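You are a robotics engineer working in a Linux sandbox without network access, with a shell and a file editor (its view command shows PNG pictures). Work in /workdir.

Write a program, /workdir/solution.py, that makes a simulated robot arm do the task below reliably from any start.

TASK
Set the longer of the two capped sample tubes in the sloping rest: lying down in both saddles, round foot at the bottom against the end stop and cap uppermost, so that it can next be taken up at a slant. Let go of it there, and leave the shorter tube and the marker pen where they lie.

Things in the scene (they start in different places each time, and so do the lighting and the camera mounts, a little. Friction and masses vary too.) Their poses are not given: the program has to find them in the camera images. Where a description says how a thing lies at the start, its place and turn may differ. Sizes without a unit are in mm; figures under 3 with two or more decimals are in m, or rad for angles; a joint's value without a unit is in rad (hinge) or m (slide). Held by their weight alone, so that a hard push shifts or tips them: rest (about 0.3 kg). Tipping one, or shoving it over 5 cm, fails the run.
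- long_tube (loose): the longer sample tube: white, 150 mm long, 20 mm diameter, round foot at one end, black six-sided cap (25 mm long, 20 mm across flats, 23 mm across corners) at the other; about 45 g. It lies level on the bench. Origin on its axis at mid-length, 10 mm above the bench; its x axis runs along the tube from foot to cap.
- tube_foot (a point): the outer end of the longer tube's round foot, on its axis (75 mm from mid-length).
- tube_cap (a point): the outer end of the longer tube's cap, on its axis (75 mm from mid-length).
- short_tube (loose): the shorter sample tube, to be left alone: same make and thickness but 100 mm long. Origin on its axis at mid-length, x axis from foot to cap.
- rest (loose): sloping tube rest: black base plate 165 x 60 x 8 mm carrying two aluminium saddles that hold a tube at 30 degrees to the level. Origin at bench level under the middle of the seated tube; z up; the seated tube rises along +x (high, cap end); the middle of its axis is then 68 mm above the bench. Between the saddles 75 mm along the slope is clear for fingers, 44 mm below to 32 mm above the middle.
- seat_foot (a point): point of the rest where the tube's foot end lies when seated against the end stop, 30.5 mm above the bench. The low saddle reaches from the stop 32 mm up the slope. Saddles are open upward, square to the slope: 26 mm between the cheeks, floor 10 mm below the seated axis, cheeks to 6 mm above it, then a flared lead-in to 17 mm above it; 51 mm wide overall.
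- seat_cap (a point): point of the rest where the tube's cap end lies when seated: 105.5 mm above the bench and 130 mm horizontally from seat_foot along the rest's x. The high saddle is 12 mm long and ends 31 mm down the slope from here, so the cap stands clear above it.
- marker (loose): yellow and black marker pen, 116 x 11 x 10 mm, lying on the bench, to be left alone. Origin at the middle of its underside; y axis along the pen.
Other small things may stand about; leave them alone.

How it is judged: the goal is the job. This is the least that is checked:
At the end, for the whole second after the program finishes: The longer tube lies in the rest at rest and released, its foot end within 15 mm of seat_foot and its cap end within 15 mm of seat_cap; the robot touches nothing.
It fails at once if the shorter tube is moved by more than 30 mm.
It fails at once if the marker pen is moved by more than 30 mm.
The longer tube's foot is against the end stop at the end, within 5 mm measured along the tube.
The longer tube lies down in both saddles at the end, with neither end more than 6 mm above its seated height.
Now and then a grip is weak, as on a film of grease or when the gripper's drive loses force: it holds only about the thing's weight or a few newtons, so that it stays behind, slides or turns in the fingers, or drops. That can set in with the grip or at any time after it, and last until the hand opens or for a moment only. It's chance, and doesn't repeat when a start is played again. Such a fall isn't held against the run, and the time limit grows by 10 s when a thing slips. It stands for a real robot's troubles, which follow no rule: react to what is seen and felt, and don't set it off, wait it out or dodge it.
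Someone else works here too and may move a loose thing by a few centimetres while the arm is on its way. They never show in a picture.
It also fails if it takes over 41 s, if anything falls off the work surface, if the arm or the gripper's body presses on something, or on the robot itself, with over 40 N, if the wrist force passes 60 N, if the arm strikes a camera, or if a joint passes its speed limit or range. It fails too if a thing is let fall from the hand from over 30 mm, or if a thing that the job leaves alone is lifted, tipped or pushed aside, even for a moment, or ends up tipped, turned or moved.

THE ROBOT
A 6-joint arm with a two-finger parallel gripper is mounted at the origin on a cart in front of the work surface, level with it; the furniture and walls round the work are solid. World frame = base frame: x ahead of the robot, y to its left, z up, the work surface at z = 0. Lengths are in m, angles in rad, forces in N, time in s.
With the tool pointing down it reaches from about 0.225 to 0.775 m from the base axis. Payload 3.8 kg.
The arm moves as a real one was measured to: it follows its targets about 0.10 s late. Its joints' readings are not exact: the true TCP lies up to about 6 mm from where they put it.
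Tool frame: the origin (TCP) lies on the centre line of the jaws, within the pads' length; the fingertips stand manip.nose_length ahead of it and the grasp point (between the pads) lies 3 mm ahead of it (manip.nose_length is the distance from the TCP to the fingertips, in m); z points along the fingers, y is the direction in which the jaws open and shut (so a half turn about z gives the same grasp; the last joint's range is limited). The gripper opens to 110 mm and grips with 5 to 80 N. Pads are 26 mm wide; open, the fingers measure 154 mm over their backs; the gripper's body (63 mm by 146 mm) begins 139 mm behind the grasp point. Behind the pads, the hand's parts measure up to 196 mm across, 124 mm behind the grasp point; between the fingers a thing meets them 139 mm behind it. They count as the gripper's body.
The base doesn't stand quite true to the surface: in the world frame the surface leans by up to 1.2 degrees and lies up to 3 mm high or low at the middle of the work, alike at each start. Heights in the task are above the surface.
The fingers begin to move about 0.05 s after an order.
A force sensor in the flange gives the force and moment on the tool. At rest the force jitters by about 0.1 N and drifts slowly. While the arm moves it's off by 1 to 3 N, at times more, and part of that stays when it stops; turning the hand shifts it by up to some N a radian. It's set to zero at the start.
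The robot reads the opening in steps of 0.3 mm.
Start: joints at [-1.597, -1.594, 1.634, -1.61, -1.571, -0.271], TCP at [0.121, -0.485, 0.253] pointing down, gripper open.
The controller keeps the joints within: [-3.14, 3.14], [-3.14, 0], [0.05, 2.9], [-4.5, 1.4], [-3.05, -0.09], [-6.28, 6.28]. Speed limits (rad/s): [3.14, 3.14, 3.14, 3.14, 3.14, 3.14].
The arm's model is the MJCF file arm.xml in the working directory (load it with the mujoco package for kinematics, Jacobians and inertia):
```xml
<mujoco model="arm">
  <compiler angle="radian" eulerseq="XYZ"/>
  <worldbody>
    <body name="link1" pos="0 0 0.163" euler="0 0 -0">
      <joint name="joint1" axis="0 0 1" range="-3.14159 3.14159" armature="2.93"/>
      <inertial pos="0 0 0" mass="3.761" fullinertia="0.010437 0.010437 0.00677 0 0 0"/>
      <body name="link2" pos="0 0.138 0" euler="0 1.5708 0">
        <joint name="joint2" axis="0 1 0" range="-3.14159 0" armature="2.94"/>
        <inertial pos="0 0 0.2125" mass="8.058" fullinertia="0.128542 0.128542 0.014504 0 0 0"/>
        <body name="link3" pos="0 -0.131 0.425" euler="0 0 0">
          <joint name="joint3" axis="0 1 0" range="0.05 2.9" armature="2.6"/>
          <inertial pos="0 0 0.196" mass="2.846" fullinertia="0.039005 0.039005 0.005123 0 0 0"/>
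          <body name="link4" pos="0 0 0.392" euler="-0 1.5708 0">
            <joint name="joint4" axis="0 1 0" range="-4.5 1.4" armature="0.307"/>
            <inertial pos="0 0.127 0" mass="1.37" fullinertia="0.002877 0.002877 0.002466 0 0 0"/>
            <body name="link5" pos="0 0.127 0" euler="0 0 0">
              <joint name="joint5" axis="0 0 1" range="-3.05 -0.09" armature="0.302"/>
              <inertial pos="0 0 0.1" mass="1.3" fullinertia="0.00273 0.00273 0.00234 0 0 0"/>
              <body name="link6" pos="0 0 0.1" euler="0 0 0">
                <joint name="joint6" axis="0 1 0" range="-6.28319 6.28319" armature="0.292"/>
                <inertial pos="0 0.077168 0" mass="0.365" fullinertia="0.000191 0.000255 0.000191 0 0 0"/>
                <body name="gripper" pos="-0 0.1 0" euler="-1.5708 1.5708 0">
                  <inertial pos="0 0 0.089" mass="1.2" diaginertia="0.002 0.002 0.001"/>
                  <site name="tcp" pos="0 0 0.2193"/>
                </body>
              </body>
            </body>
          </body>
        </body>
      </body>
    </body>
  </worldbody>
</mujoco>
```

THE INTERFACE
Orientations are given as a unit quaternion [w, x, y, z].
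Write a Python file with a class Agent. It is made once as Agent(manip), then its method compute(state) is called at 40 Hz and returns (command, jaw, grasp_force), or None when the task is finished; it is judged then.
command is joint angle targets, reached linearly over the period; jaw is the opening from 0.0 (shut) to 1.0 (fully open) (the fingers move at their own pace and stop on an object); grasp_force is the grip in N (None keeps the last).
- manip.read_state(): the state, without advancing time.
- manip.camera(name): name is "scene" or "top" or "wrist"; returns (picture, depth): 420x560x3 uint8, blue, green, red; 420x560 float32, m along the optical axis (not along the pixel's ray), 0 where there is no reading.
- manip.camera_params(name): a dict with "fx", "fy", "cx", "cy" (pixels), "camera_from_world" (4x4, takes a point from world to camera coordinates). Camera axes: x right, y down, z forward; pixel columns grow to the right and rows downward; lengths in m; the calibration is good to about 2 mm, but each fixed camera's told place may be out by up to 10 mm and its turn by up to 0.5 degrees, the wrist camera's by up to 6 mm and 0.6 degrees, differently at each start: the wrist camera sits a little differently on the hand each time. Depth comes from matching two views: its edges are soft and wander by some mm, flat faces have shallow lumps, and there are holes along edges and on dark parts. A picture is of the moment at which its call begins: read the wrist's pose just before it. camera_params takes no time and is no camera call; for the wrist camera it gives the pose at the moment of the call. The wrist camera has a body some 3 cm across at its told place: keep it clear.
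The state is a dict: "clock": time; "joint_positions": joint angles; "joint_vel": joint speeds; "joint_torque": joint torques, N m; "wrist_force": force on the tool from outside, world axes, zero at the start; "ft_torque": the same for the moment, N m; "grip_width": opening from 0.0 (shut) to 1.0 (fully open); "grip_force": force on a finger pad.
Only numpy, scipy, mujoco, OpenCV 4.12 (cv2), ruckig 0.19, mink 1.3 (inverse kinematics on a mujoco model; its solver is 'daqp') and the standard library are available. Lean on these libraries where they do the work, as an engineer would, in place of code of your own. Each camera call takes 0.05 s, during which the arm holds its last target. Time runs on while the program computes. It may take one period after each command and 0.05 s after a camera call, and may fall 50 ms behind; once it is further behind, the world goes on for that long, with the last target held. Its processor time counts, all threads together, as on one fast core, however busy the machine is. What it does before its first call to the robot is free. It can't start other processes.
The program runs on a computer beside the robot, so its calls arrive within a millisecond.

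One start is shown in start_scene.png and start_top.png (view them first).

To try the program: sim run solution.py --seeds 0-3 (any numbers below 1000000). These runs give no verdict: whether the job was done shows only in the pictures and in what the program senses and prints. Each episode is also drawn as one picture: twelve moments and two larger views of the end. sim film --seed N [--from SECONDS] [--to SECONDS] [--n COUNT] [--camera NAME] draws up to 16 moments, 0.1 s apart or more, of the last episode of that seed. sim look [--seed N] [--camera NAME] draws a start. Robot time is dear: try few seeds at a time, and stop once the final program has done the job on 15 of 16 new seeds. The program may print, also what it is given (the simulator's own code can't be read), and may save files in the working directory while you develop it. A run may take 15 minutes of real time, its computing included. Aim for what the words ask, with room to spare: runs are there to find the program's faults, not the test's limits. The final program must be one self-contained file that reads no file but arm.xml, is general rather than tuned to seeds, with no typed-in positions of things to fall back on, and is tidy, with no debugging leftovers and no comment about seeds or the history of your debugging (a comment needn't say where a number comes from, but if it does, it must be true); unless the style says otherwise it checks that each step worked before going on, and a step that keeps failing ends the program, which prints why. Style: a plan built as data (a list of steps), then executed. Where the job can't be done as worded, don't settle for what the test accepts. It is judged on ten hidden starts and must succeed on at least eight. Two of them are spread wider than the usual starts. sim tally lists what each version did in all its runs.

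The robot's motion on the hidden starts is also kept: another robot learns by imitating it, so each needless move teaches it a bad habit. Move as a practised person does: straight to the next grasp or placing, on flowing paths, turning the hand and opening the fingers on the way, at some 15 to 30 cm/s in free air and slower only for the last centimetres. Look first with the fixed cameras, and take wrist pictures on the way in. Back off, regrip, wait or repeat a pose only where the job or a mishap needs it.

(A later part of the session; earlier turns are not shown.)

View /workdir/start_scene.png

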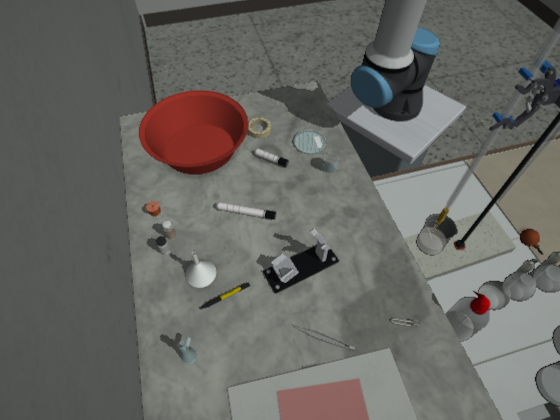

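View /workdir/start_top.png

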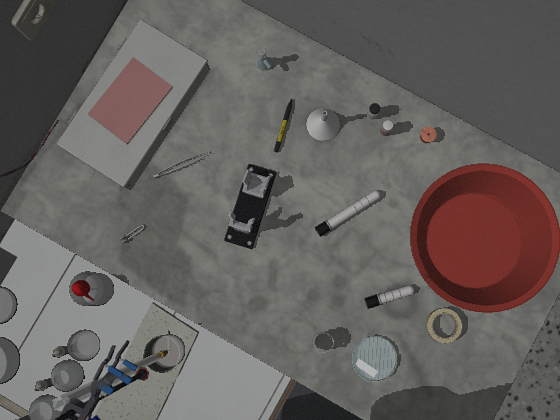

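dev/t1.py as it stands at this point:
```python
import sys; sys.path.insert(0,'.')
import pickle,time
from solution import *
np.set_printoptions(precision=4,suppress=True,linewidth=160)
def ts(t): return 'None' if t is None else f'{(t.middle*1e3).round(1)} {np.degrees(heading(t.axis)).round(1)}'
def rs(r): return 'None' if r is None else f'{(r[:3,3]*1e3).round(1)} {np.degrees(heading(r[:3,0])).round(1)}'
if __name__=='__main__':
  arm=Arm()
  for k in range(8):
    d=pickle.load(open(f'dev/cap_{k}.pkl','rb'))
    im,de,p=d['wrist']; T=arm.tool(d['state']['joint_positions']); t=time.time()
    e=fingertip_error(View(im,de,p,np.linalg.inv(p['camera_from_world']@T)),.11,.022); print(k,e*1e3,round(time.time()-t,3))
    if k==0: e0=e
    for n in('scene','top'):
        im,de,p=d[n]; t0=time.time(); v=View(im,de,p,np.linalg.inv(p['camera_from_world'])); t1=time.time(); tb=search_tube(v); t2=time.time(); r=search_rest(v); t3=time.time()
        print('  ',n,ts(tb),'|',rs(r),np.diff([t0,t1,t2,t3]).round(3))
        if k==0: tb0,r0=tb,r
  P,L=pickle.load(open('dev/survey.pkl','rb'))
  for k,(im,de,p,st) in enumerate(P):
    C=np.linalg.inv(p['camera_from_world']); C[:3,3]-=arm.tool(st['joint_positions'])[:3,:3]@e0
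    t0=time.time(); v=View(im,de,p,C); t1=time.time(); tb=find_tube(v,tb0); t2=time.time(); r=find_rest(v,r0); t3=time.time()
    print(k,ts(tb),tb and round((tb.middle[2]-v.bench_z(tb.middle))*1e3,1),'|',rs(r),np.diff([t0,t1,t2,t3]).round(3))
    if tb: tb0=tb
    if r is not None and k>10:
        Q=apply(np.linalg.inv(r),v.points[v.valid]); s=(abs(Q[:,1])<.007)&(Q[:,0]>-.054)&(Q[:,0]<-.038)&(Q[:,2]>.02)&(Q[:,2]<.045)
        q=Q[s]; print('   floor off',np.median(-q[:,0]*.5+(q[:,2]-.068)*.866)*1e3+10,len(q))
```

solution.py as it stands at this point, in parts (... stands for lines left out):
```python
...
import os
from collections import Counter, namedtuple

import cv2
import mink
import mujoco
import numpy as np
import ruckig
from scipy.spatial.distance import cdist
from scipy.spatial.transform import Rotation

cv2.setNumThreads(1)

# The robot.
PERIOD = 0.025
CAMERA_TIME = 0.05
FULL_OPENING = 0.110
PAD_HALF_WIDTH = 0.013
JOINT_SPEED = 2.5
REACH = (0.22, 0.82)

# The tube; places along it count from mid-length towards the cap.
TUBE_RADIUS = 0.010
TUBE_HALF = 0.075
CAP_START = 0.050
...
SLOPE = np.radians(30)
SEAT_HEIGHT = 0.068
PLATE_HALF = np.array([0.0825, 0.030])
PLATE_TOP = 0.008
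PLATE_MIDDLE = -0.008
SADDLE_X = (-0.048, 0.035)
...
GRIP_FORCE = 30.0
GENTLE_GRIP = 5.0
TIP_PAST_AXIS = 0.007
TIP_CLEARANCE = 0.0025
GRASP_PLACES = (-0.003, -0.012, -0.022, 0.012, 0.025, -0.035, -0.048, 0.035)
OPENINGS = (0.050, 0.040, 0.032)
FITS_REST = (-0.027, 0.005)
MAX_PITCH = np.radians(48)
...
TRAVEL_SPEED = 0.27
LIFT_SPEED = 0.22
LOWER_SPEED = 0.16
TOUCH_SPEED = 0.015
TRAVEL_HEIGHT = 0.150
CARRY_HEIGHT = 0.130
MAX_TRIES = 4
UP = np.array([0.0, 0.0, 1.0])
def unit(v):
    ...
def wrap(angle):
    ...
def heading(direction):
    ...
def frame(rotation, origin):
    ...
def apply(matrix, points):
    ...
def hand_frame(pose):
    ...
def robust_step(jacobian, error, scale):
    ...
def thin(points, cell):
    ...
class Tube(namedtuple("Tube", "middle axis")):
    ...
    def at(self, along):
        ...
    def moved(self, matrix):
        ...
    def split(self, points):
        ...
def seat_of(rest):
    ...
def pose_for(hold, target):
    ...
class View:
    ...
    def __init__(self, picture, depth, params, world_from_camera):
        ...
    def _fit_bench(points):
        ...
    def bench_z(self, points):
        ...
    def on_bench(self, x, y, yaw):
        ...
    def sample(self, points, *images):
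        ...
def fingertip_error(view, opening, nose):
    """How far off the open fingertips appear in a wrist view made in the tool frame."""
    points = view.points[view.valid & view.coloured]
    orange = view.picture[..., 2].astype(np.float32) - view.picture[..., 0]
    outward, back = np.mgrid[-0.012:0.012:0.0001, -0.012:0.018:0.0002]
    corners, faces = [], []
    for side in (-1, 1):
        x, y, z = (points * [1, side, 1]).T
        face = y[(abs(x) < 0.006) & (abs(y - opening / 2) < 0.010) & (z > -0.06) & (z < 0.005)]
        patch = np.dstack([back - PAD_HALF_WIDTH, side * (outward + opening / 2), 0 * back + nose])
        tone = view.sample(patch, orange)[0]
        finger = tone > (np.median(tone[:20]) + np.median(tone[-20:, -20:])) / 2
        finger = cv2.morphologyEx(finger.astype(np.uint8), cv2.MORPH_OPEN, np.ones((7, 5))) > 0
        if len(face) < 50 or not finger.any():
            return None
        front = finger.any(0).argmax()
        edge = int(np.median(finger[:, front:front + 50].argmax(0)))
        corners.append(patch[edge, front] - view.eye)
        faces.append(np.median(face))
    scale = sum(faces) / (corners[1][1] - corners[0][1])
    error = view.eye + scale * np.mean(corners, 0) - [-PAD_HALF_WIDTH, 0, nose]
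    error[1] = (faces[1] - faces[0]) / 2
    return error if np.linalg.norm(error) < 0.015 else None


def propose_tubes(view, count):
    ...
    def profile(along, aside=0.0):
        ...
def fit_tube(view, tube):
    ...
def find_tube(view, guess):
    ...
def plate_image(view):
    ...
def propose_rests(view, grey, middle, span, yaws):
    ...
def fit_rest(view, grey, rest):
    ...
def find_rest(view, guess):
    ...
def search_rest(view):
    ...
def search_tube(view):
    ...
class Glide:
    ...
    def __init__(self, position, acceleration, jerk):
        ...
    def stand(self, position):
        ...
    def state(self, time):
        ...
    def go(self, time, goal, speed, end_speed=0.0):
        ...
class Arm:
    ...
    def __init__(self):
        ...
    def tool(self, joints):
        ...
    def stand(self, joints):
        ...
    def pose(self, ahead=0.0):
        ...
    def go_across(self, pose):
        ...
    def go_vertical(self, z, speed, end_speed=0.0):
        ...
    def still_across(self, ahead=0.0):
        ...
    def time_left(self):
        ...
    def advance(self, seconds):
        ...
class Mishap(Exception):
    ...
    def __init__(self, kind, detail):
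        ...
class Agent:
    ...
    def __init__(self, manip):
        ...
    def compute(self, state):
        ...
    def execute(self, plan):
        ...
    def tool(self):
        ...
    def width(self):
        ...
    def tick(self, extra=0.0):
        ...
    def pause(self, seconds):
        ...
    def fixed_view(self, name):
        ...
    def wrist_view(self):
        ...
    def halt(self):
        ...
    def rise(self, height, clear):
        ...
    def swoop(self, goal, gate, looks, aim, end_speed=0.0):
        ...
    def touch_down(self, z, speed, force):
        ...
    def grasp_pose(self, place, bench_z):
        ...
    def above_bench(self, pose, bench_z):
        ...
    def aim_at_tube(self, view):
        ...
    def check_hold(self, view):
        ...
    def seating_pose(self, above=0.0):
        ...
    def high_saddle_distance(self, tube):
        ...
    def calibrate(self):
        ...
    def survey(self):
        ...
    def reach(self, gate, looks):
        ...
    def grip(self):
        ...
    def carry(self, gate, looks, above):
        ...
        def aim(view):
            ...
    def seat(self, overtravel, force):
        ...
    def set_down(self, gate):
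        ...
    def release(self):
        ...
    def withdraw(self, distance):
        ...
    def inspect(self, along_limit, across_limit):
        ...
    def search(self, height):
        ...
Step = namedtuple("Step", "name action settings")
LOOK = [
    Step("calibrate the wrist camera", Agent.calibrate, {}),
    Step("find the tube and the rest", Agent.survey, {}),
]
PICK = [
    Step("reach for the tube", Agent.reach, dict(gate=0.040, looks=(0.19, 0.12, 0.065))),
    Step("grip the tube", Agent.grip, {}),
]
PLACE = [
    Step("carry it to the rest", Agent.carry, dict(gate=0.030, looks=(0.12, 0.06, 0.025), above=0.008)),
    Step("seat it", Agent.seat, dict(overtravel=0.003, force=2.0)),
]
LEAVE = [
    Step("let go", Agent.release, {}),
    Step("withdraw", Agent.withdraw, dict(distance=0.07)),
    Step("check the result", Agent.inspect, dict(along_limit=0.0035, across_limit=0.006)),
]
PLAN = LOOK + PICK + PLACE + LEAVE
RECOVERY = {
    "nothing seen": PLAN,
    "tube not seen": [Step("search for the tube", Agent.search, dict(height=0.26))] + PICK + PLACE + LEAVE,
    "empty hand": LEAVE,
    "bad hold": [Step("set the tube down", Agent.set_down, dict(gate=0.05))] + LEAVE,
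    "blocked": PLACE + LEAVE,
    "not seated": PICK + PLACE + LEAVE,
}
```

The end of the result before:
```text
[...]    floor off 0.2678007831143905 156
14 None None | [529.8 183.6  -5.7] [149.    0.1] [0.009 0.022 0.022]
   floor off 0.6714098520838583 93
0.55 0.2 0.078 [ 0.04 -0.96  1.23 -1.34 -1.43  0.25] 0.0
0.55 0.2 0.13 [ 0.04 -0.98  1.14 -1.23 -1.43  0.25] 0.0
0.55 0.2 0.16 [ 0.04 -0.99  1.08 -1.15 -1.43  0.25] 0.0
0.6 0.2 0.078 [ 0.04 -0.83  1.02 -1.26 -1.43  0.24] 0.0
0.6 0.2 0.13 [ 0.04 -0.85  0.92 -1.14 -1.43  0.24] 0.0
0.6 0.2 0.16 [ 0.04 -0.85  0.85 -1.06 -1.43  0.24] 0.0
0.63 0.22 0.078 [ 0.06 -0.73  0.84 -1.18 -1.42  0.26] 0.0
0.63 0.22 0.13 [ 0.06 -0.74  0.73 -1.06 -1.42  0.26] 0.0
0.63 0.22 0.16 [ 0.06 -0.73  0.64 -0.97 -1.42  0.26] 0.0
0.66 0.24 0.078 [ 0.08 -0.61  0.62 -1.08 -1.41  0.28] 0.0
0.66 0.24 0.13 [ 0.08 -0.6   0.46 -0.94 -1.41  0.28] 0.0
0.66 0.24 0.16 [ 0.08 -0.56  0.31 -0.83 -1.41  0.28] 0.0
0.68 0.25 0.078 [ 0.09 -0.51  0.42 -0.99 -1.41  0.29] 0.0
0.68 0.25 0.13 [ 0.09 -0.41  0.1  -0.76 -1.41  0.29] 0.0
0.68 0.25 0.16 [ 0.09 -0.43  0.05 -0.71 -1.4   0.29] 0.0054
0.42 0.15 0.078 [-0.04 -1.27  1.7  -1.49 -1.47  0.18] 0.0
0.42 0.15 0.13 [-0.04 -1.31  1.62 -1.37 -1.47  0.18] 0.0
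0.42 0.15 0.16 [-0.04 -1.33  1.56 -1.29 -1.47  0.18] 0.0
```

```bash
cd /workdir; cat > dev/t2.py <<'E'
import sys; sys.path.insert(0,'.'); sys.path.insert(0,'dev')
from t1 import *
arm=Arm()
items=[(d['wrist'],d['state']) for d in (pickle.load(open(f'dev/cap_{k}.pkl','rb')) for k in range(8))]
P,L=pickle.load(open('dev/survey.pkl','rb')); items+=[(p[:3],p[3]) for p in P[::2]]
for (im,de,p),st in items:
    T=arm.tool(st['joint_positions']); w=st['grip_width']*.11
    v=View(im,de,p,np.linalg.inv(p['camera_from_world']@T)); pts=v.points[v.valid&v.coloured]
    out=[]
    for side in(-1,1):
        x,y,z=(pts*[1,side,1]).T
        out.append([np.median(y[(abs(x)<.007)&(abs(y-w/2)<.01)&(z>a)&(z<a+.02)]) for a in(-.09,-.07,-.05,-.03,-.01)])
    # outer taper and side face
    x,y,z=pts.T; yc=(out[1][2]-out[0][2])/2
    sx=[np.percentile(x[(abs(abs(y-yc)-w/2-.006)<.003)&(z>a)&(z<a+.02)],40) for a in(-.09,-.07,-.05,-.03,-.01)]
    o=im[...,2].astype(float)-im[...,0]; seps=[]
    top=[np.argmax((o[200:,a:b]>35).sum(1)>2)+200 for a,b in((100,280),(290,440))]
    for r in range(max(top)+8,max(top)+40,6):
        row=o[r-2:r+3].mean(0); g=np.diff(cv2.GaussianBlur(row[None],(5,1),1)[0]); c=270 if w<.08 else 265
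        hw=int(w*1000)+25
        l=np.argmin(g[c-hw:c])+c-hw; rr=np.argmax(g[c:c+hw])+c
        f=lambda i:i+.5*(g[i-1]-g[i+1])/(g[i-1]-2*g[i]+g[i+1])
        seps.append(f(rr)-f(l))
    e=fingertip_error(v,w,.022)
    print(round(w*1e3,1),(np.sum(out,0)*1e3).round(1),(np.array(sx)*1e3).round(1),np.round(seps,1),None if e is None else (e*1e3).round(1))
E
python dev/t2.py
```

```text
110.1 [110.3 110.2 110.4 109.7 110.3] [-8.3 -8.5 -8.  -6.9 -7.2] [220.9 220.4 219.2 218.8 218.4 217. ] [ 3.7 -2.1 -2.2]
110.1 [109.7 109.4 109.5 109.4 109.6] [-11.  -10.6 -10.1  -9.4  -9.5] [222.9 222.5 221.5 220.5 220.3 219.6] [ 0.3  2.9 -9.3]
110.1 [110.4 110.2 110.  110.3 110.7] [-13.2 -12.8 -12.5 -11.8 -12.1] [225.4 224.8 223.5 223.  222.5 221.6] [-0.5 -1.3 -4.9]
110.1 [109.8 109.8 110.  110.  109.7] [-10.   -9.8  -9.   -8.3  -8.4] [223.4 222.8 221.9 221.4 220.6 220.1] [ 2.6 -2.7 -5. ]
110.1 [110.6 110.5 110.7 110.5 110. ] [-14.  -13.8 -13.6 -12.9 -12.3] [219.1 218.2 217.7 216.8 216.2 214.9] [-1.6 -1.2  2.5]
110.1 [110.1 110.1 109.9 110.3 110.4] [-17.2 -17.  -16.9 -16.1 -16.3] [221.7 221.3 268.2 220.1 218.9 218.3] [-5.  -2.4 -0.1]
110.1 [110.2 110.2 110.1 110.1 109.7] [-12.7 -12.3 -11.7 -11.2 -11.1] [227.3 226.5 226.  224.9 224.3 224. ] [-0.3 -2.9 -7.5]
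110.1 [109.7 110.1 110.  109.4 109.3] [-13.1 -12.7 -12.4 -11.7 -11.7] [224.2 223.6 222.4 221.9 220.9 220.8] [ 0.2  0.4 -4.8]
110.1 [110.2 110.4 110.6 110.4 110.3] [-8.2 -8.4 -8.1 -7.1 -7.3] [221.  220.3 219.3 218.8 218.3 217.1] [ 3.9 -2.2 -1.6]
110.1 [110.3 110.1 110.5 110.5 110.3] [-8.3 -8.4 -8.1 -6.9 -7.4] [220.5 220.2 218.9 218.5 217.8 216.7] [ 3.7 -2.1 -1.7]
110.1 [110.2 110.  110.2 109.8 110.3] [-8.3 -8.2 -8.  -6.6 -7.3] [220.7 220.7 219.2 218.6 217.7 217. ] [ 3.4 -2.1 -2.6]
110.1 [110.2 110.1 110.5 110.3 110.8] [-8.3 -8.3 -8.1 -6.8 -7. ] [221.3 221.1 219.5 219.4 218.4 217.2] [ 3.6 -2.1 -2.4]
49.4 [49.5 49.2 49.2 49.4 49.8] [-8.4 -8.3 -8.  -7.7 -7.2] [100.5  99.7  99.4  99.3  99.   98.7] [ 2.5 -2.  -6.1]
49.4 [49.3 49.1 49.1 50.  50. ] [-8.4 -8.3 -7.9 -7.5 -7.5] [100.3  99.6  99.4  99.2  98.9  98.8] [ 2.4 -2.2 -6.2]
49.4 [49.2 49.1 49.4 49.5 50. ] [-8.4 -8.3 -8.  -7.5 -7.4] [99.8 98.6 98.5 98.4 98.7 98.8] [ 3.  -2.1 -4.1]
49.4 [49.4 49.2 49.  49.9 50.5] [-8.3 -8.3 -8.  -7.6 -7.2] [100.4  99.7  99.5  99.3  99.1  98.9] [ 2.3 -2.1 -6.6]
```

```bash
cd /workdir; python - <<'E'
s=open('solution.py').read()
s=s.replace('''        edge = int(np.median(finger[:, front:front + 50].argmax(0)))
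''','''        edge = gaussian_filter1d(tone[:, front:front + 50].mean(1), 6, order=1).argmax()
''')
s=s.replace("scale = sum(faces) / (corners","scale = (opening + TIP_FLARE) / (corners")
s=s.replace("from scipy.spatial.distance","from scipy.ndimage import gaussian_filter1d\nfrom scipy.spatial.distance")
s=s.replace("JOINT_SPEED = 2.5","TIP_FLARE = 0.0012      # the fingertips appear this much further apart than the pads\nJOINT_SPEED = 2.5")
open('solution.py','w').write(s)
E
python dev/t2.py | sed 's/.*\[/[/'
cat > dev/hook.py <<'E'

# ---- dev logging
import pickle,time as _t
_Base=Agent
def _ts(t): return 'None' if t is None else f'{(t.middle*1e3).round(1)} {np.degrees(heading(t.axis)).round(1)}'
def _rs(r): return 'None' if r is None else f'{(r[:3,3]*1e3).round(1)} {np.degrees(heading(r[:3,0])).round(1)}'
np.set_printoptions(suppress=True,linewidth=200)
_ft,_fr=find_tube,find_rest
_A=[None]
def find_tube(v,g):
    r=_ft(v,g); a=_A[0]
    print(f"  t={a.state['clock']:.2f} z={a.tool()[2,3]*1e3:.0f} tube",_ts(r),'hold '+_ts(r.moved(np.linalg.inv(a.tool()))) if r and a.hold else ''); a.pics[-1]['tg']=tuple(g); return r
def find_rest(v,g):
    r=_fr(v,g); print('        rest',_rs(r)); _A[0].pics[-1]['rg']=g; return r
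class _M:
    def __init__(s,m,a): s.m=m; s.a=a
    def __getattr__(s,n): return getattr(s.m,n)
    def camera(s,n):
        p=s.m.camera_params(n); r=s.m.camera(n); s.a.pics.append(dict(n=n,im=r[0],de=r[1],p=p,st=s.a.state,e=s.a.mount_error)); return r
class Agent(_Base):
    def __init__(s,m):
        s.pics=[]; s.log=[]; _A[0]=s; super().__init__(_M(m,s))
    def compute(s,st):
        r=super().compute(st)
        if r is None:
            k=f"{int(abs(s.mount_error[0])*1e7)%100000:05d}"; print('log',k,'mount',(s.mount_error*1e3).round(1))
            pickle.dump((s.pics,s.log),open(f'/workdir/dev/log_{k}.pkl','wb'))
        else: s.log.append((st,r,s.arm.pose(),s.job.gi_frame.f_locals['step'].name))
        return r
E
cat > dev/run.sh <<'E'
cat solution.py dev/hook.py $2 > dbg.py; sim run dbg.py --seeds $1
E
sh dev/run.sh 2
```

```text
[ 4.6 -2.1  0.6]
[ 2.9  2.9 -1.2]
[ 0.2 -1.3 -2.9]
[ 3.6 -2.7 -1.8]
[-1.1 -1.2  4.1]
[-4.4 -2.4  2.2]
[ 0.5 -2.9 -4.9]
[ 1.1  0.4 -2. ]
[ 4.6 -2.2  0.6]
[ 4.6 -2.1  0.8]
[ 4.5 -2.1  0.6]
[ 4.5 -2.1  0.2]
[ 5.1 -2.   1.8]
[ 4.9 -2.2  1.3]
[ 5.4 -2.1  3.1]
[ 4.9 -2.1  1.3]
seed 2: ran (9.52 s)
  peaks (forces smoothed over 0.04 s; joint_speed as a share of its limit): {'wrist_N': 8.19, 'joint_speed': 0.39}; upsets: ['long_tube was moved 19 mm at 2.0 s']
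  printed:
      t=2.08 z=156 tube None 
      t=2.33 z=116 tube None 
      t=2.58 z=76 tube [471.1 -59.6   2.9] [65.5  1.4] 
      t=5.40 z=130 tube [501.7  92.9 116.8] [117.7  18.1] hold [ 2.5 -0.4 14.7] [-0.6 -0. ]
            rest [531.3 183.4  -2.7] [149.2   0.1]
      t=5.65 z=130 tube [510.5 147.9 117.6] [137.   23.4] hold [ 2.5 -0.3 14.7] [-0.5 -0.1]
            rest [530.1 181.6  -2.8] [149.8  -0. ]
      t=6.20 z=113 tube [529.3 181.3 101. ] [150.1  29.7] hold [ 2.5 -0.2 14.7] [-0.4  0. ]
            rest [530.  181.4  -2.8] [148.9  -0.1]
      t=8.15 z=137 tube [528.9 180.8  65.4] [149.3  29.8] 
            rest [529.7 181.7  -2.6] [148.9  -0.1]
    foot 0.1 mm from the stop, ends within 0.5 mm of the seat's axis
    8.2 s: the tube lies in the rest.
    log 45981 mount [ 4.6 -2.2  0.6]
seed 2 drawn, picture: /workdir/pics/film_10_2.png
1 run
```

View /workdir/pics/film_10_2.png

```bash
cd /workdir; cat > dev/show.py <<'E'
import sys; sys.path.insert(0,'.'); sys.path.insert(0,'dev')
from t1 import *
P,L=pickle.load(open(f'dev/log_{sys.argv[1]}.pkl','rb')); arm=Arm()
ims=[p['im'].copy() for p in P[1:]]
for im,p in zip(ims,P[1:]): cv2.putText(im,f"{p['st']['clock']:.2f}",(5,25),0,.8,(0,255,0),2)
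ims=ims[:16]; ims+=[ims[0]*0]*(-len(ims)%4)
cv2.imwrite('dev/o.png',np.vstack([np.hstack(ims[i:i+4]) for i in range(0,len(ims),4)]))
if len(sys.argv)>2:
  a,b,n=map(float,sys.argv[2:5]); prev=None
  for i,(st,r,pose,name) in enumerate(L):
    x=arm.tool(st['joint_positions'])[:3,3]; v=0 if prev is None else np.linalg.norm(x-prev[0])/(st['clock']-prev[1]); prev=x,st['clock']
    if a<=st['clock']<=b and i%n==0: print(f"{st['clock']:.3f} {name[:8]:8} {(x*1e3).round(1)} cz={pose[2]*1e3:.1f} v={v:.3f} F={st['wrist_force'].round(1)} w={st['grip_width']*110:.1f} g={st['grip_force']:.0f}")
E
python dev/show.py 45981 0 9 2
```

View /workdir/dev/o.png

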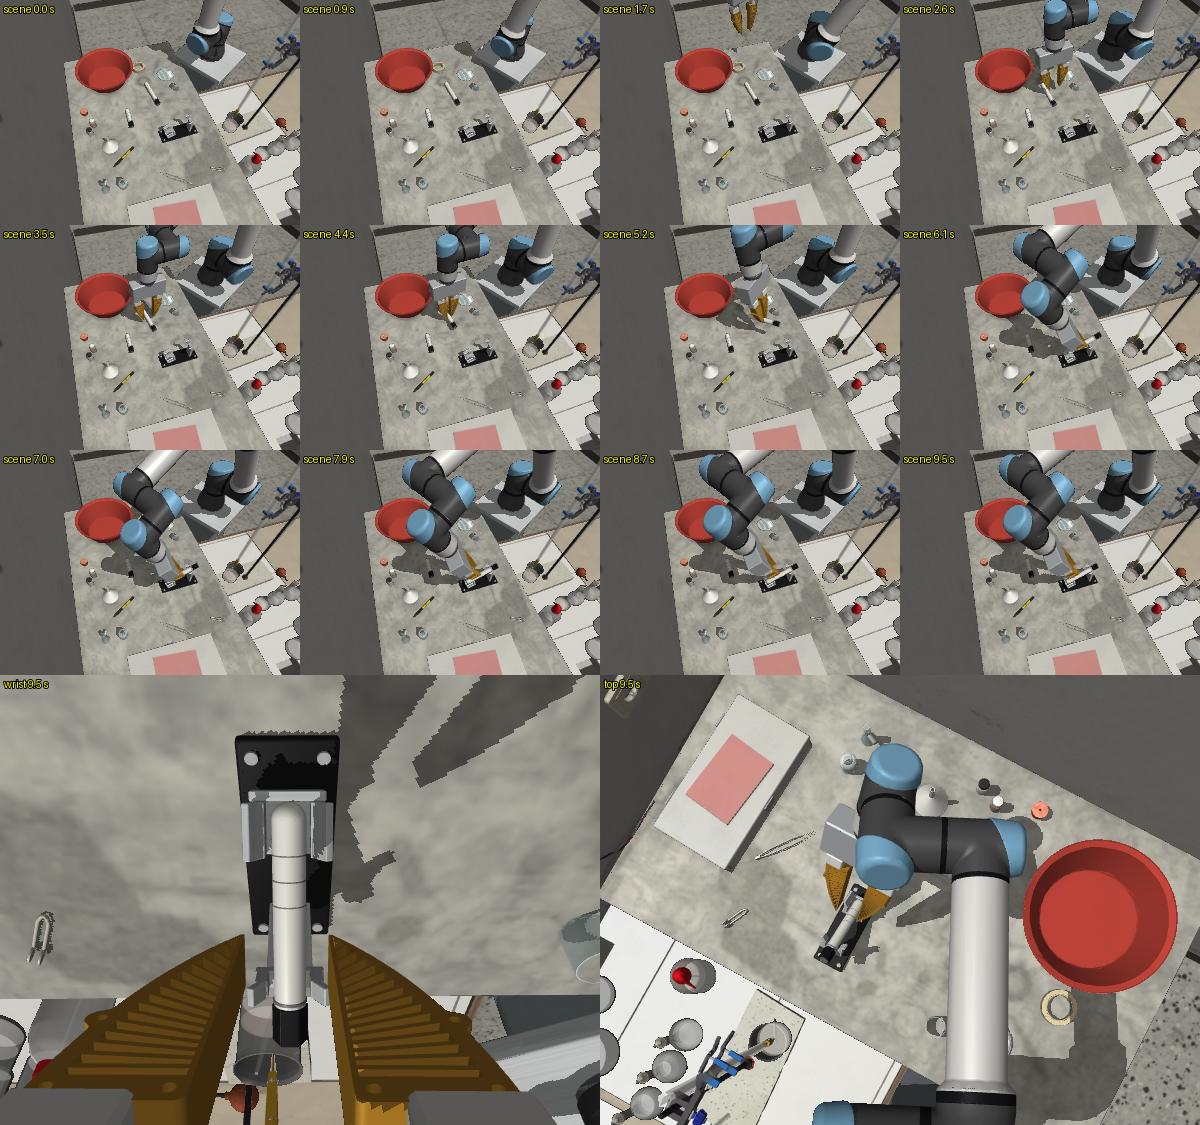

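```text
0.000 calibrat [ 121.2 -485.1  253.1] cz=253.1 v=0.000 F=[0. 0. 0.] w=110.1 g=0
0.150 reach fo [ 121.2 -485.1  253.1] cz=253.1 v=0.000 F=[-0.1  0.   0.1] w=110.1 g=0
0.200 reach fo [ 121.2 -485.1  253.1] cz=253.1 v=0.000 F=[-0.2 -0.2 -0.3] w=110.1 g=0
0.250 reach fo [ 121.3 -485.   253.1] cz=253.1 v=0.002 F=[ 0.  -0.4  0.1] w=100.8 g=0
0.300 reach fo [ 121.4 -484.8  253.1] cz=253.1 v=0.008 F=[-0.3 -0.4 -0.2] w=84.0 g=0
0.350 reach fo [ 122.  -484.   253.1] cz=253.1 v=0.023 F=[-0.5 -1.  -0.2] w=65.2 g=0
0.400 reach fo [ 123.1 -482.4  253. ] cz=253.1 v=0.047 F=[-0.7 -1.  -0.1] w=55.4 g=0
0.450 reach fo [ 125.2 -479.6  253. ] cz=253.1 v=0.078 F=[-0.6 -1.2 -0.4] w=51.7 g=0
0.500 reach fo [ 128.3 -475.4  253. ] cz=253.1 v=0.114 F=[-1.  -1.7 -0.1] w=50.7 g=0
0.550 reach fo [ 132.6 -469.7  253. ] cz=253.1 v=0.151 F=[-0.7 -0.7  0.4] w=50.1 g=0
0.600 reach fo [ 137.9 -462.6  253. ] cz=253.1 v=0.187 F=[-1.2 -1.1 -0.5] w=50.1 g=0
0.650 reach fo [ 144.2 -454.1  253. ] cz=253.1 v=0.219 F=[-1.5 -0.3  0.1] w=50.1 g=0
0.700 reach fo [ 151.3 -444.6  253. ] cz=253.1 v=0.244 F=[ 0.5 -0.4  0.3] w=50.1 g=0
0.750 reach fo [ 159.  -434.3  253. ] cz=253.1 v=0.260 F=[ 0.2 -1.2 -0.5] w=50.1 g=0
0.800 reach fo [ 166.9 -423.7  253.1] cz=253.1 v=0.267 F=[-0.7 -0.6  1.3] w=50.1 g=0
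0.850 reach fo [ 174.9 -412.9  253.1] cz=253.1 v=0.269 F=[-0.1 -0.5  0.1] w=50.1 g=0
0.900 reach fo [ 183.  -402.1  253.1] cz=253.1 v=0.270 F=[ 0.1 -1.4  0.3] w=50.1 g=0
0.950 reach fo [ 191.  -391.3  253.1] cz=253.1 v=0.270 F=[-0.4 -0.3  0.5] w=50.1 g=0
1.000 reach fo [ 199.1 -380.4  253.1] cz=253.1 v=0.270 F=[-0.4  0.1  0.8] w=50.1 g=0
1.050 reach fo [ 207.1 -369.6  253.1] cz=253.1 v=0.270 F=[-0.  -1.1  0.2] w=50.1 g=0
1.100 reach fo [ 215.2 -358.7  253.1] cz=253.1 v=0.270 F=[-0.1 -1.   0.3] w=50.1 g=0
1.150 reach fo [ 223.2 -347.9  253.1] cz=253.1 v=0.270 F=[-0.6 -1.5  1.3] w=50.1 g=0
1.200 reach fo [ 231.3 -337.1  253.1] cz=253.1 v=0.270 F=[-1.4 -0.7 -0.3] w=50.1 g=0
1.250 reach fo [ 239.4 -326.2  253.1] cz=252.7 v=0.270 F=[-0.5 -1.2 -0.7] w=50.1 g=0
1.300 reach fo [ 247.4 -315.4  253.1] cz=251.5 v=0.269 F=[-0.4 -2.1 -0.2] w=50.1 g=0
1.350 reach fo [ 255.5 -304.6  252.7] cz=248.6 v=0.270 F=[-1.5 -1.1 -0.6] w=50.1 g=0
1.400 reach fo [ 263.5 -293.9  251.4] cz=243.8 v=0.272 F=[ 0.3 -1.8 -0.5] w=50.1 g=0
1.450 reach fo [ 271.6 -283.1  248.8] cz=237.4 v=0.276 F=[-0.4 -0.7  0. ] w=50.1 g=0
1.500 reach fo [ 279.7 -272.3  244.4] cz=229.9 v=0.286 F=[ 0.2 -1.7  0.1] w=50.1 g=0
1.550 reach fo [ 287.7 -261.4  238.5] cz=221.9 v=0.298 F=[-0.2 -0.5 -0. ] w=50.1 g=0
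1.600 reach fo [ 295.8 -250.6  231.4] cz=213.9 v=0.308 F=[-0.3  0.1  0.1] w=50.1 g=0
1.650 reach fo [ 303.8 -239.7  223.7] cz=205.9 v=0.312 F=[-0.8 -0.8  0.1] w=50.1 g=0
1.700 reach fo [ 311.8 -228.8  215.7] cz=197.9 v=0.314 F=[-0.5 -1.5 -0.6] w=50.1 g=0
1.750 reach fo [ 319.9 -218.   207.7] cz=189.9 v=0.314 F=[-0.6 -2.1 -0.4] w=50.1 g=0
1.800 reach fo [ 327.9 -207.1  199.7] cz=181.9 v=0.313 F=[-0.9 -1.1 -0.1] w=50.1 g=0
1.850 reach fo [ 336.  -196.3  191.7] cz=173.9 v=0.314 F=[-0.5 -0.9 -0.5] w=50.1 g=0
1.900 reach fo [ 344.  -185.5  183.8] cz=165.9 v=0.314 F=[-1.3 -1.4  1.7] w=50.1 g=0
1.950 reach fo [ 352.1 -174.6  175.7] cz=157.9 v=0.314 F=[-2.3 -1.  -0.2] w=50.1 g=0
2.000 reach fo [ 360.1 -163.8  167.7] cz=149.9 v=0.314 F=[-2.1 -0.1 -0.4] w=50.1 g=0
2.050 reach fo [ 368.2 -153.   159.8] cz=137.9 v=0.314 F=[-1.  -2.2  0.4] w=50.1 g=0
2.150 reach fo [ 384.8 -129.9  142.8] cz=125.9 v=0.331 F=[ 0.1  2.  -3.1] w=50.1 g=0
2.200 reach fo [ 391.3 -121.5  136.6] cz=117.9 v=0.267 F=[-2.9 -3.1  1.4] w=50.1 g=0
2.250 reach fo [ 399.9 -110.4  128.4] cz=109.9 v=0.332 F=[-1.9 -1.9  0.3] w=50.1 g=0
2.300 reach fo [408.2 -99.1 120. ] cz=97.9 v=0.325 F=[-0.3 -1.3  0.1] w=50.1 g=0
2.400 reach fo [424.1 -77.  102.9] cz=85.9 v=0.318 F=[-0.5  2.5 -2.2] w=50.1 g=0
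2.450 reach fo [429.7 -69.7  96.6] cz=77.9 v=0.236 F=[-2.1 -2.6  2. ] w=50.1 g=0
2.500 reach fo [436.  -61.5  88.4] cz=70.0 v=0.264 F=[-0.4 -0.7 -0. ] w=50.1 g=0
2.550 reach fo [441.1 -54.6  80. ] cz=59.4 v=0.233 F=[-1.4 -0.6  0.6] w=50.1 g=0
2.650 reach fo [447.6 -45.1  63.7] cz=52.2 v=0.191 F=[-0.9  0.7 -3. ] w=50.1 g=0
2.700 reach fo [449.1 -43.2  58.8] cz=49.8 v=0.107 F=[-0.9 -1.2  0.9] w=50.1 g=0
2.750 reach fo [450.2 -42.3  54. ] cz=49.4 v=0.092 F=[-0.6  0.4 -1.6] w=50.1 g=0
2.800 reach fo [450.8 -42.7  51.1] cz=50.6 v=0.052 F=[-1.5 -0.6 -1.6] w=50.1 g=0
2.850 reach fo [451.3 -44.   50. ] cz=52.5 v=0.034 F=[-1.9 -0.5 -1.2] w=50.1 g=0
2.900 reach fo [452.2 -46.   50.6] cz=54.8 v=0.052 F=[-2.  -0.3 -1.2] w=50.1 g=0
2.950 reach fo [453.9 -48.3  52.2] cz=56.7 v=0.070 F=[-1.8 -1.4 -0.3] w=50.1 g=0
3.000 reach fo [456.3 -50.8  54.2] cz=57.7 v=0.080 F=[-1.3 -1.4  0.5] w=50.1 g=0
3.050 reach fo [459.2 -53.3  56.1] cz=57.8 v=0.086 F=[-1.4 -1.8  0.6] w=50.1 g=0
3.100 reach fo [462.2 -55.8  57.2] cz=57.8 v=0.081 F=[-0.9 -0.9 -0. ] w=50.1 g=0
3.150 reach fo [465.  -58.2  57.7] cz=57.5 v=0.071 F=[-0.1 -1.5  0.6] w=50.1 g=0
3.200 reach fo [467.2 -60.2  57.8] cz=56.2 v=0.056 F=[-1.  -1.7  0.4] w=50.1 g=0
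3.250 reach fo [468.7 -61.6  57.4] cz=53.4 v=0.036 F=[-0.8 -1.9  0.6] w=50.1 g=0
3.300 reach fo [469.5 -62.3  56.1] cz=48.8 v=0.035 F=[-0.7 -1.9  1.1] w=50.1 g=0
3.350 reach fo [469.8 -62.6  53.5] cz=43.1 v=0.062 F=[-0.3 -1.8  1.4] w=50.1 g=0
3.400 reach fo [469.9 -62.7  49.5] cz=36.9 v=0.087 F=[-0.9 -1.2  1. ] w=50.1 g=0
3.450 reach fo [469.9 -62.7  44.2] cz=30.8 v=0.111 F=[-1.4 -0.6  0.7] w=50.1 g=0
3.500 reach fo [469.9 -62.7  38.3] cz=25.3 v=0.120 F=[-1.1 -1.5  0.5] w=50.1 g=0
3.550 reach fo [469.8 -62.6  32.3] cz=21.3 v=0.119 F=[-0.6 -1.   0. ] w=50.1 g=0
3.600 reach fo [469.7 -62.6  26.9] cz=19.0 v=0.103 F=[-1.1 -1.4 -0.1] w=50.1 g=0
3.650 reach fo [469.6 -62.5  22.6] cz=18.0 v=0.078 F=[-1.2 -1.7 -1.1] w=50.1 g=0
3.700 reach fo [469.5 -62.5  19.9] cz=17.8 v=0.047 F=[-1.2 -1.5 -0.4] w=50.1 g=0
3.750 grip the [469.6 -62.5  18.6] cz=17.8 v=0.024 F=[-1.7 -1.   0.1] w=50.1 g=0
3.800 grip the [469.6 -62.6  18. ] cz=17.8 v=0.008 F=[-1.1 -1.1  0.6] w=50.1 g=0
3.850 grip the [469.7 -62.6  17.8] cz=17.8 v=0.002 F=[-1.3 -1.   0.7] w=40.9 g=0
3.900 grip the [469.7 -62.6  17.8] cz=17.8 v=0.001 F=[-1.3 -1.2  0.6] w=24.1 g=0
3.950 grip the [469.7 -62.6  17.8] cz=17.8 v=0.001 F=[-1.3 -1.   0.8] w=17.1 g=30
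4.000 carry it [469.7 -62.6  17.8] cz=17.9 v=0.001 F=[-1.3 -1.   0.7] w=17.1 g=30
4.050 carry it [469.7 -62.6  17.8] cz=18.2 v=0.001 F=[-1.2 -1.3  0.6] w=17.1 g=30
4.100 carry it [469.7 -62.6  17.9] cz=19.5 v=0.002 F=[-1.1 -1.4 -0.1] w=17.1 g=30
4.150 carry it [469.6 -62.6  18.3] cz=22.3 v=0.011 F=[-1.5 -1.2 -0.5] w=17.1 g=30
4.200 carry it [469.5 -62.5  19.5] cz=27.1 v=0.030 F=[-1.6 -1.  -0.9] w=17.1 g=30
4.250 carry it [469.5 -62.5  22.1] cz=33.9 v=0.060 F=[-0.6 -1.1 -2. ] w=17.1 g=30
4.300 carry it [469.4 -62.5  26.5] cz=42.6 v=0.097 F=[-0.4 -1.3 -2.2] w=17.1 g=30
4.350 carry it [469.4 -62.5  32.8] cz=52.7 v=0.136 F=[-1.4 -1.1 -2.4] w=17.1 g=30
4.400 carry it [469.4 -62.5  41. ] cz=63.5 v=0.171 F=[-1.4 -1.1 -2.1] w=17.1 g=30
4.450 carry it [469.6 -62.5  50.6] cz=74.5 v=0.198 F=[-0.9 -0.4 -1.6] w=17.1 g=30
4.500 carry it [469.8 -62.4  61.1] cz=85.5 v=0.213 F=[-2.6 -0.   0.3] w=17.1 g=30
4.550 carry it [470.4 -62.   71.9] cz=96.3 v=0.220 F=[-1.3 -1.2 -1.2] w=17.1 g=30
4.600 carry it [471.5 -60.8  82.9] cz=106.2 v=0.222 F=[-0.9 -1.9 -0.4] w=17.1 g=30
4.650 carry it [473.2 -58.6  93.6] cz=114.7 v=0.220 F=[-1.1 -2.6  0.4] w=17.1 g=30
4.700 carry it [475.2 -55.2 103.6] cz=121.3 v=0.213 F=[-0.8 -2.6  0.8] w=17.1 g=30
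4.750 carry it [477.4 -50.3 112.3] cz=125.9 v=0.201 F=[-0.8 -2.   0.3] w=17.1 g=30
4.800 carry it [479.5 -43.9 119.2] cz=128.6 v=0.192 F=[-0.6 -1.4 -0. ] w=17.1 g=30
4.850 carry it [481.7 -36.  124.3] cz=129.7 v=0.193 F=[-0.7 -1.3 -0.3] w=17.1 g=30
4.900 carry it [483.8 -26.8 127.4] cz=130.0 v=0.202 F=[-1.2 -2.4 -0. ] w=17.1 g=30
4.950 carry it [485.9 -16.6 129. ] cz=130.0 v=0.216 F=[-1.  -1.5 -1. ] w=17.1 g=30
5.000 carry it [488.   -5.6 129.7] cz=130.0 v=0.227 F=[-1.6 -1.8 -3.1] w=17.1 g=30
5.050 carry it [490.1   5.8 129.9] cz=130.0 v=0.232 F=[-1.7 -1.1 -1.3] w=17.1 g=30
5.100 carry it [492.2  17.3 130. ] cz=130.0 v=0.234 F=[ 0.5 -2.1 -2.4] w=17.1 g=30
5.150 carry it [494.4  28.8 130. ] cz=130.0 v=0.234 F=[-1.1 -1.9 -1.5] w=17.1 g=30
5.200 carry it [496.5  40.4 130. ] cz=130.0 v=0.234 F=[-0.  -1.  -2.5] w=17.1 g=30
5.250 carry it [498.7  51.9 130. ] cz=130.0 v=0.235 F=[ 0.9 -0.2 -1. ] w=17.1 g=30
5.300 carry it [500.8  63.5 130. ] cz=130.0 v=0.235 F=[-0.5 -0.3 -2. ] w=17.1 g=30
5.350 carry it [503.  75. 130.] cz=130.0 v=0.235 F=[-0.2 -0.  -1.5] w=17.1 g=30
5.400 carry it [505.2  86.9 130. ] cz=130.0 v=0.248 F=[-1.3 -0.7 -0.7] w=17.1 g=30
5.500 carry it [509.6 109.2 129.9] cz=130.0 v=0.168 F=[-2.3 -2.9 -1.1] w=17.1 g=30
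5.550 carry it [511.5 119.8 129.9] cz=130.0 v=0.233 F=[-1.  -0.1 -1.2] w=17.1 g=30
5.600 carry it [514.1 131.6 130.1] cz=130.0 v=0.238 F=[ 0.5  2.2 -0.5] w=17.1 g=30
5.650 carry it [516.6 142.6 130.1] cz=130.0 v=0.224 F=[-0.5  0.1 -1.9] w=17.1 g=30
5.750 carry it [521.4 160.1 129.8] cz=130.0 v=0.122 F=[-0.1 -0.5 -1.2] w=17.1 g=30
5.800 carry it [523.3 166.2 129.9] cz=130.0 v=0.134 F=[ 0.7  1.5 -1.6] w=17.1 g=30
5.850 carry it [525.6 171.8 130. ] cz=129.9 v=0.112 F=[ 0.5  1.7 -1.2] w=17.1 g=30
5.900 carry it [527.6 175.7 129.9] cz=129.2 v=0.080 F=[ 0.5  2.2 -1.2] w=17.1 g=30
5.950 carry it [529.5 178.  129.7] cz=127.2 v=0.056 F=[ 0.3  2.4 -1.5] w=17.1 g=30
6.000 carry it [531.4 179.  129. ] cz=123.4 v=0.045 F=[ 0.3  2.  -0.8] w=17.1 g=30
6.050 carry it [533.4 178.9 127.1] cz=118.0 v=0.059 F=[-0.6  2.1  0.5] w=17.1 g=30
6.100 carry it [535.2 178.3 123.7] cz=111.7 v=0.086 F=[ 0.4  1.7 -0.6] w=17.1 g=30
6.150 carry it [536.7 177.4 118.7] cz=103.3 v=0.110 F=[ 0.8  2.1 -0.7] w=17.1 g=30
6.200 carry it [537.6 176.7 112.5] cz=94.3 v=0.133 F=[ 1.6  1.5 -0.2] w=17.1 g=30
6.300 carry it [537.7 176.2 100. ] cz=89.0 v=0.093 F=[ 1.   0.8 -1.1] w=17.1 g=30
6.350 carry it [538.  176.2  95.1] cz=86.7 v=0.103 F=[ 0.4  2.5 -1.3] w=17.1 g=30
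6.400 carry it [537.8 176.2  90.5] cz=85.8 v=0.084 F=[-0.1  1.2 -2.4] w=17.1 g=30
6.450 carry it [537.6 176.2  87.7] cz=85.6 v=0.049 F=[ 0.2  1.3 -1.8] w=17.1 g=30
6.500 carry it [537.6 176.1  86.3] cz=85.5 v=0.022 F=[-0.1  0.8 -2.1] w=17.1 g=30
6.550 carry it [537.7 176.1  85.7] cz=84.9 v=0.009 F=[ 0.5  1.2 -1.5] w=17.1 g=30
6.600 seat it  [537.7 176.   85.4] cz=84.2 v=0.007 F=[-0.2  0.9 -1.3] w=17.1 g=30
6.650 seat it  [537.7 176.   84.9] cz=83.4 v=0.011 F=[ 0.2  1.3 -1.4] w=17.1 g=30
6.700 seat it  [537.7 176.1  84.3] cz=82.7 v=0.014 F=[ 0.8  1.3 -1.4] w=17.1 g=30
6.750 seat it  [537.7 176.1  83.6] cz=81.9 v=0.015 F=[ 1.   1.6 -1.3] w=17.1 g=30
6.800 seat it  [537.7 176.1  82.8] cz=81.2 v=0.016 F=[ 1.2  1.4 -1.5] w=17.1 g=30
6.850 seat it  [537.7 176.1  82.1] cz=80.4 v=0.015 F=[ 0.8  1.2 -0.8] w=17.1 g=30
6.900 seat it  [537.7 176.1  81.3] cz=79.7 v=0.015 F=[ 0.4  1.5 -1.1] w=17.1 g=30
6.950 seat it  [537.7 176.1  80.6] cz=78.9 v=0.015 F=[ 0.5  1.6 -1.3] w=17.1 g=30
7.000 seat it  [537.7 176.1  79.8] cz=78.2 v=0.015 F=[ 0.6  1.3 -1. ] w=17.1 g=30
7.050 seat it  [537.7 176.1  79.1] cz=77.4 v=0.015 F=[ 0.3  1.2 -1. ] w=17.1 g=30
7.100 seat it  [537.7 176.1  78.3] cz=76.7 v=0.015 F=[-0.   1.3 -1.1] w=17.1 g=30
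7.150 seat it  [537.7 176.1  77.6] cz=75.9 v=0.015 F=[ 0.5  1.7 -0.7] w=17.1 g=30
7.200 let go   [537.7 176.1  76.8] cz=76.8 v=0.014 F=[1.2 0.2 5.8] w=17.1 g=30
7.250 let go   [537.9 176.1  76.7] cz=76.8 v=0.002 F=[ 0.  -0.1  8.6] w=17.1 g=30
7.300 let go   [537.8 176.   76.8] cz=76.8 v=0.002 F=[-0.   1.4 -0.7] w=26.0 g=0
7.350 withdraw [537.8 176.1  76.8] cz=76.8 v=0.001 F=[-0.2  1.7 -0.6] w=35.3 g=0
7.400 withdraw [537.8 176.1  76.8] cz=77.2 v=0.001 F=[-0.2  1.5 -0.4] w=38.2 g=0
7.450 withdraw [537.7 176.   76.9] cz=78.5 v=0.002 F=[-0.2  1.6 -0.9] w=39.5 g=0
7.500 withdraw [538.  175.9  77.3] cz=81.3 v=0.013 F=[-0.3  1.7 -1.2] w=39.9 g=0
7.550 withdraw [538.6 175.4  78.5] cz=86.1 v=0.036 F=[-0.3  1.5 -1.4] w=39.9 g=0
7.600 withdraw [540.2 174.5  81.2] cz=92.6 v=0.074 F=[-0.1  1.7 -1.7] w=39.9 g=0
7.650 withdraw [542.7 173.   85.6] cz=100.3 v=0.116 F=[-0.4  1.2 -2.3] w=39.9 g=0
7.700 withdraw [546.2 170.9  91.6] cz=108.5 v=0.154 F=[ 0.2  2.1 -2.4] w=39.9 g=0
7.750 withdraw [550.3 168.5  98.8] cz=116.6 v=0.178 F=[ 0.1  1.5 -2.6] w=39.9 g=0
7.800 withdraw [554.6 165.9 106.7] cz=124.0 v=0.189 F=[-0.2  1.3 -0.6] w=39.9 g=0
7.850 withdraw [558.7 163.5 114.7] cz=130.0 v=0.183 F=[-0.5  0.4 -1.1] w=39.9 g=0
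7.900 withdraw [562.3 161.3 122. ] cz=134.2 v=0.163 F=[-0.6  0.1 -0.5] w=39.9 g=0
7.950 withdraw [565.  159.7 128.2] cz=136.4 v=0.128 F=[0.2 0.7 0. ] w=39.9 g=0
8.000 withdraw [566.6 158.7 132.7] cz=137.3 v=0.088 F=[1.1 1.  0.4] w=39.9 g=0
8.050 withdraw [567.4 158.2 135.4] cz=137.5 v=0.050 F=[0.8 1.8 0.2] w=39.9 g=0
8.100 check th [567.7 158.1 136.8] cz=137.5 v=0.022 F=[0.7 1.1 0.4] w=39.9 g=0
8.150 check th [567.7 158.  137.3] cz=137.5 v=0.007 F=[ 0.5  1.3 -0.6] w=39.9 g=0
```

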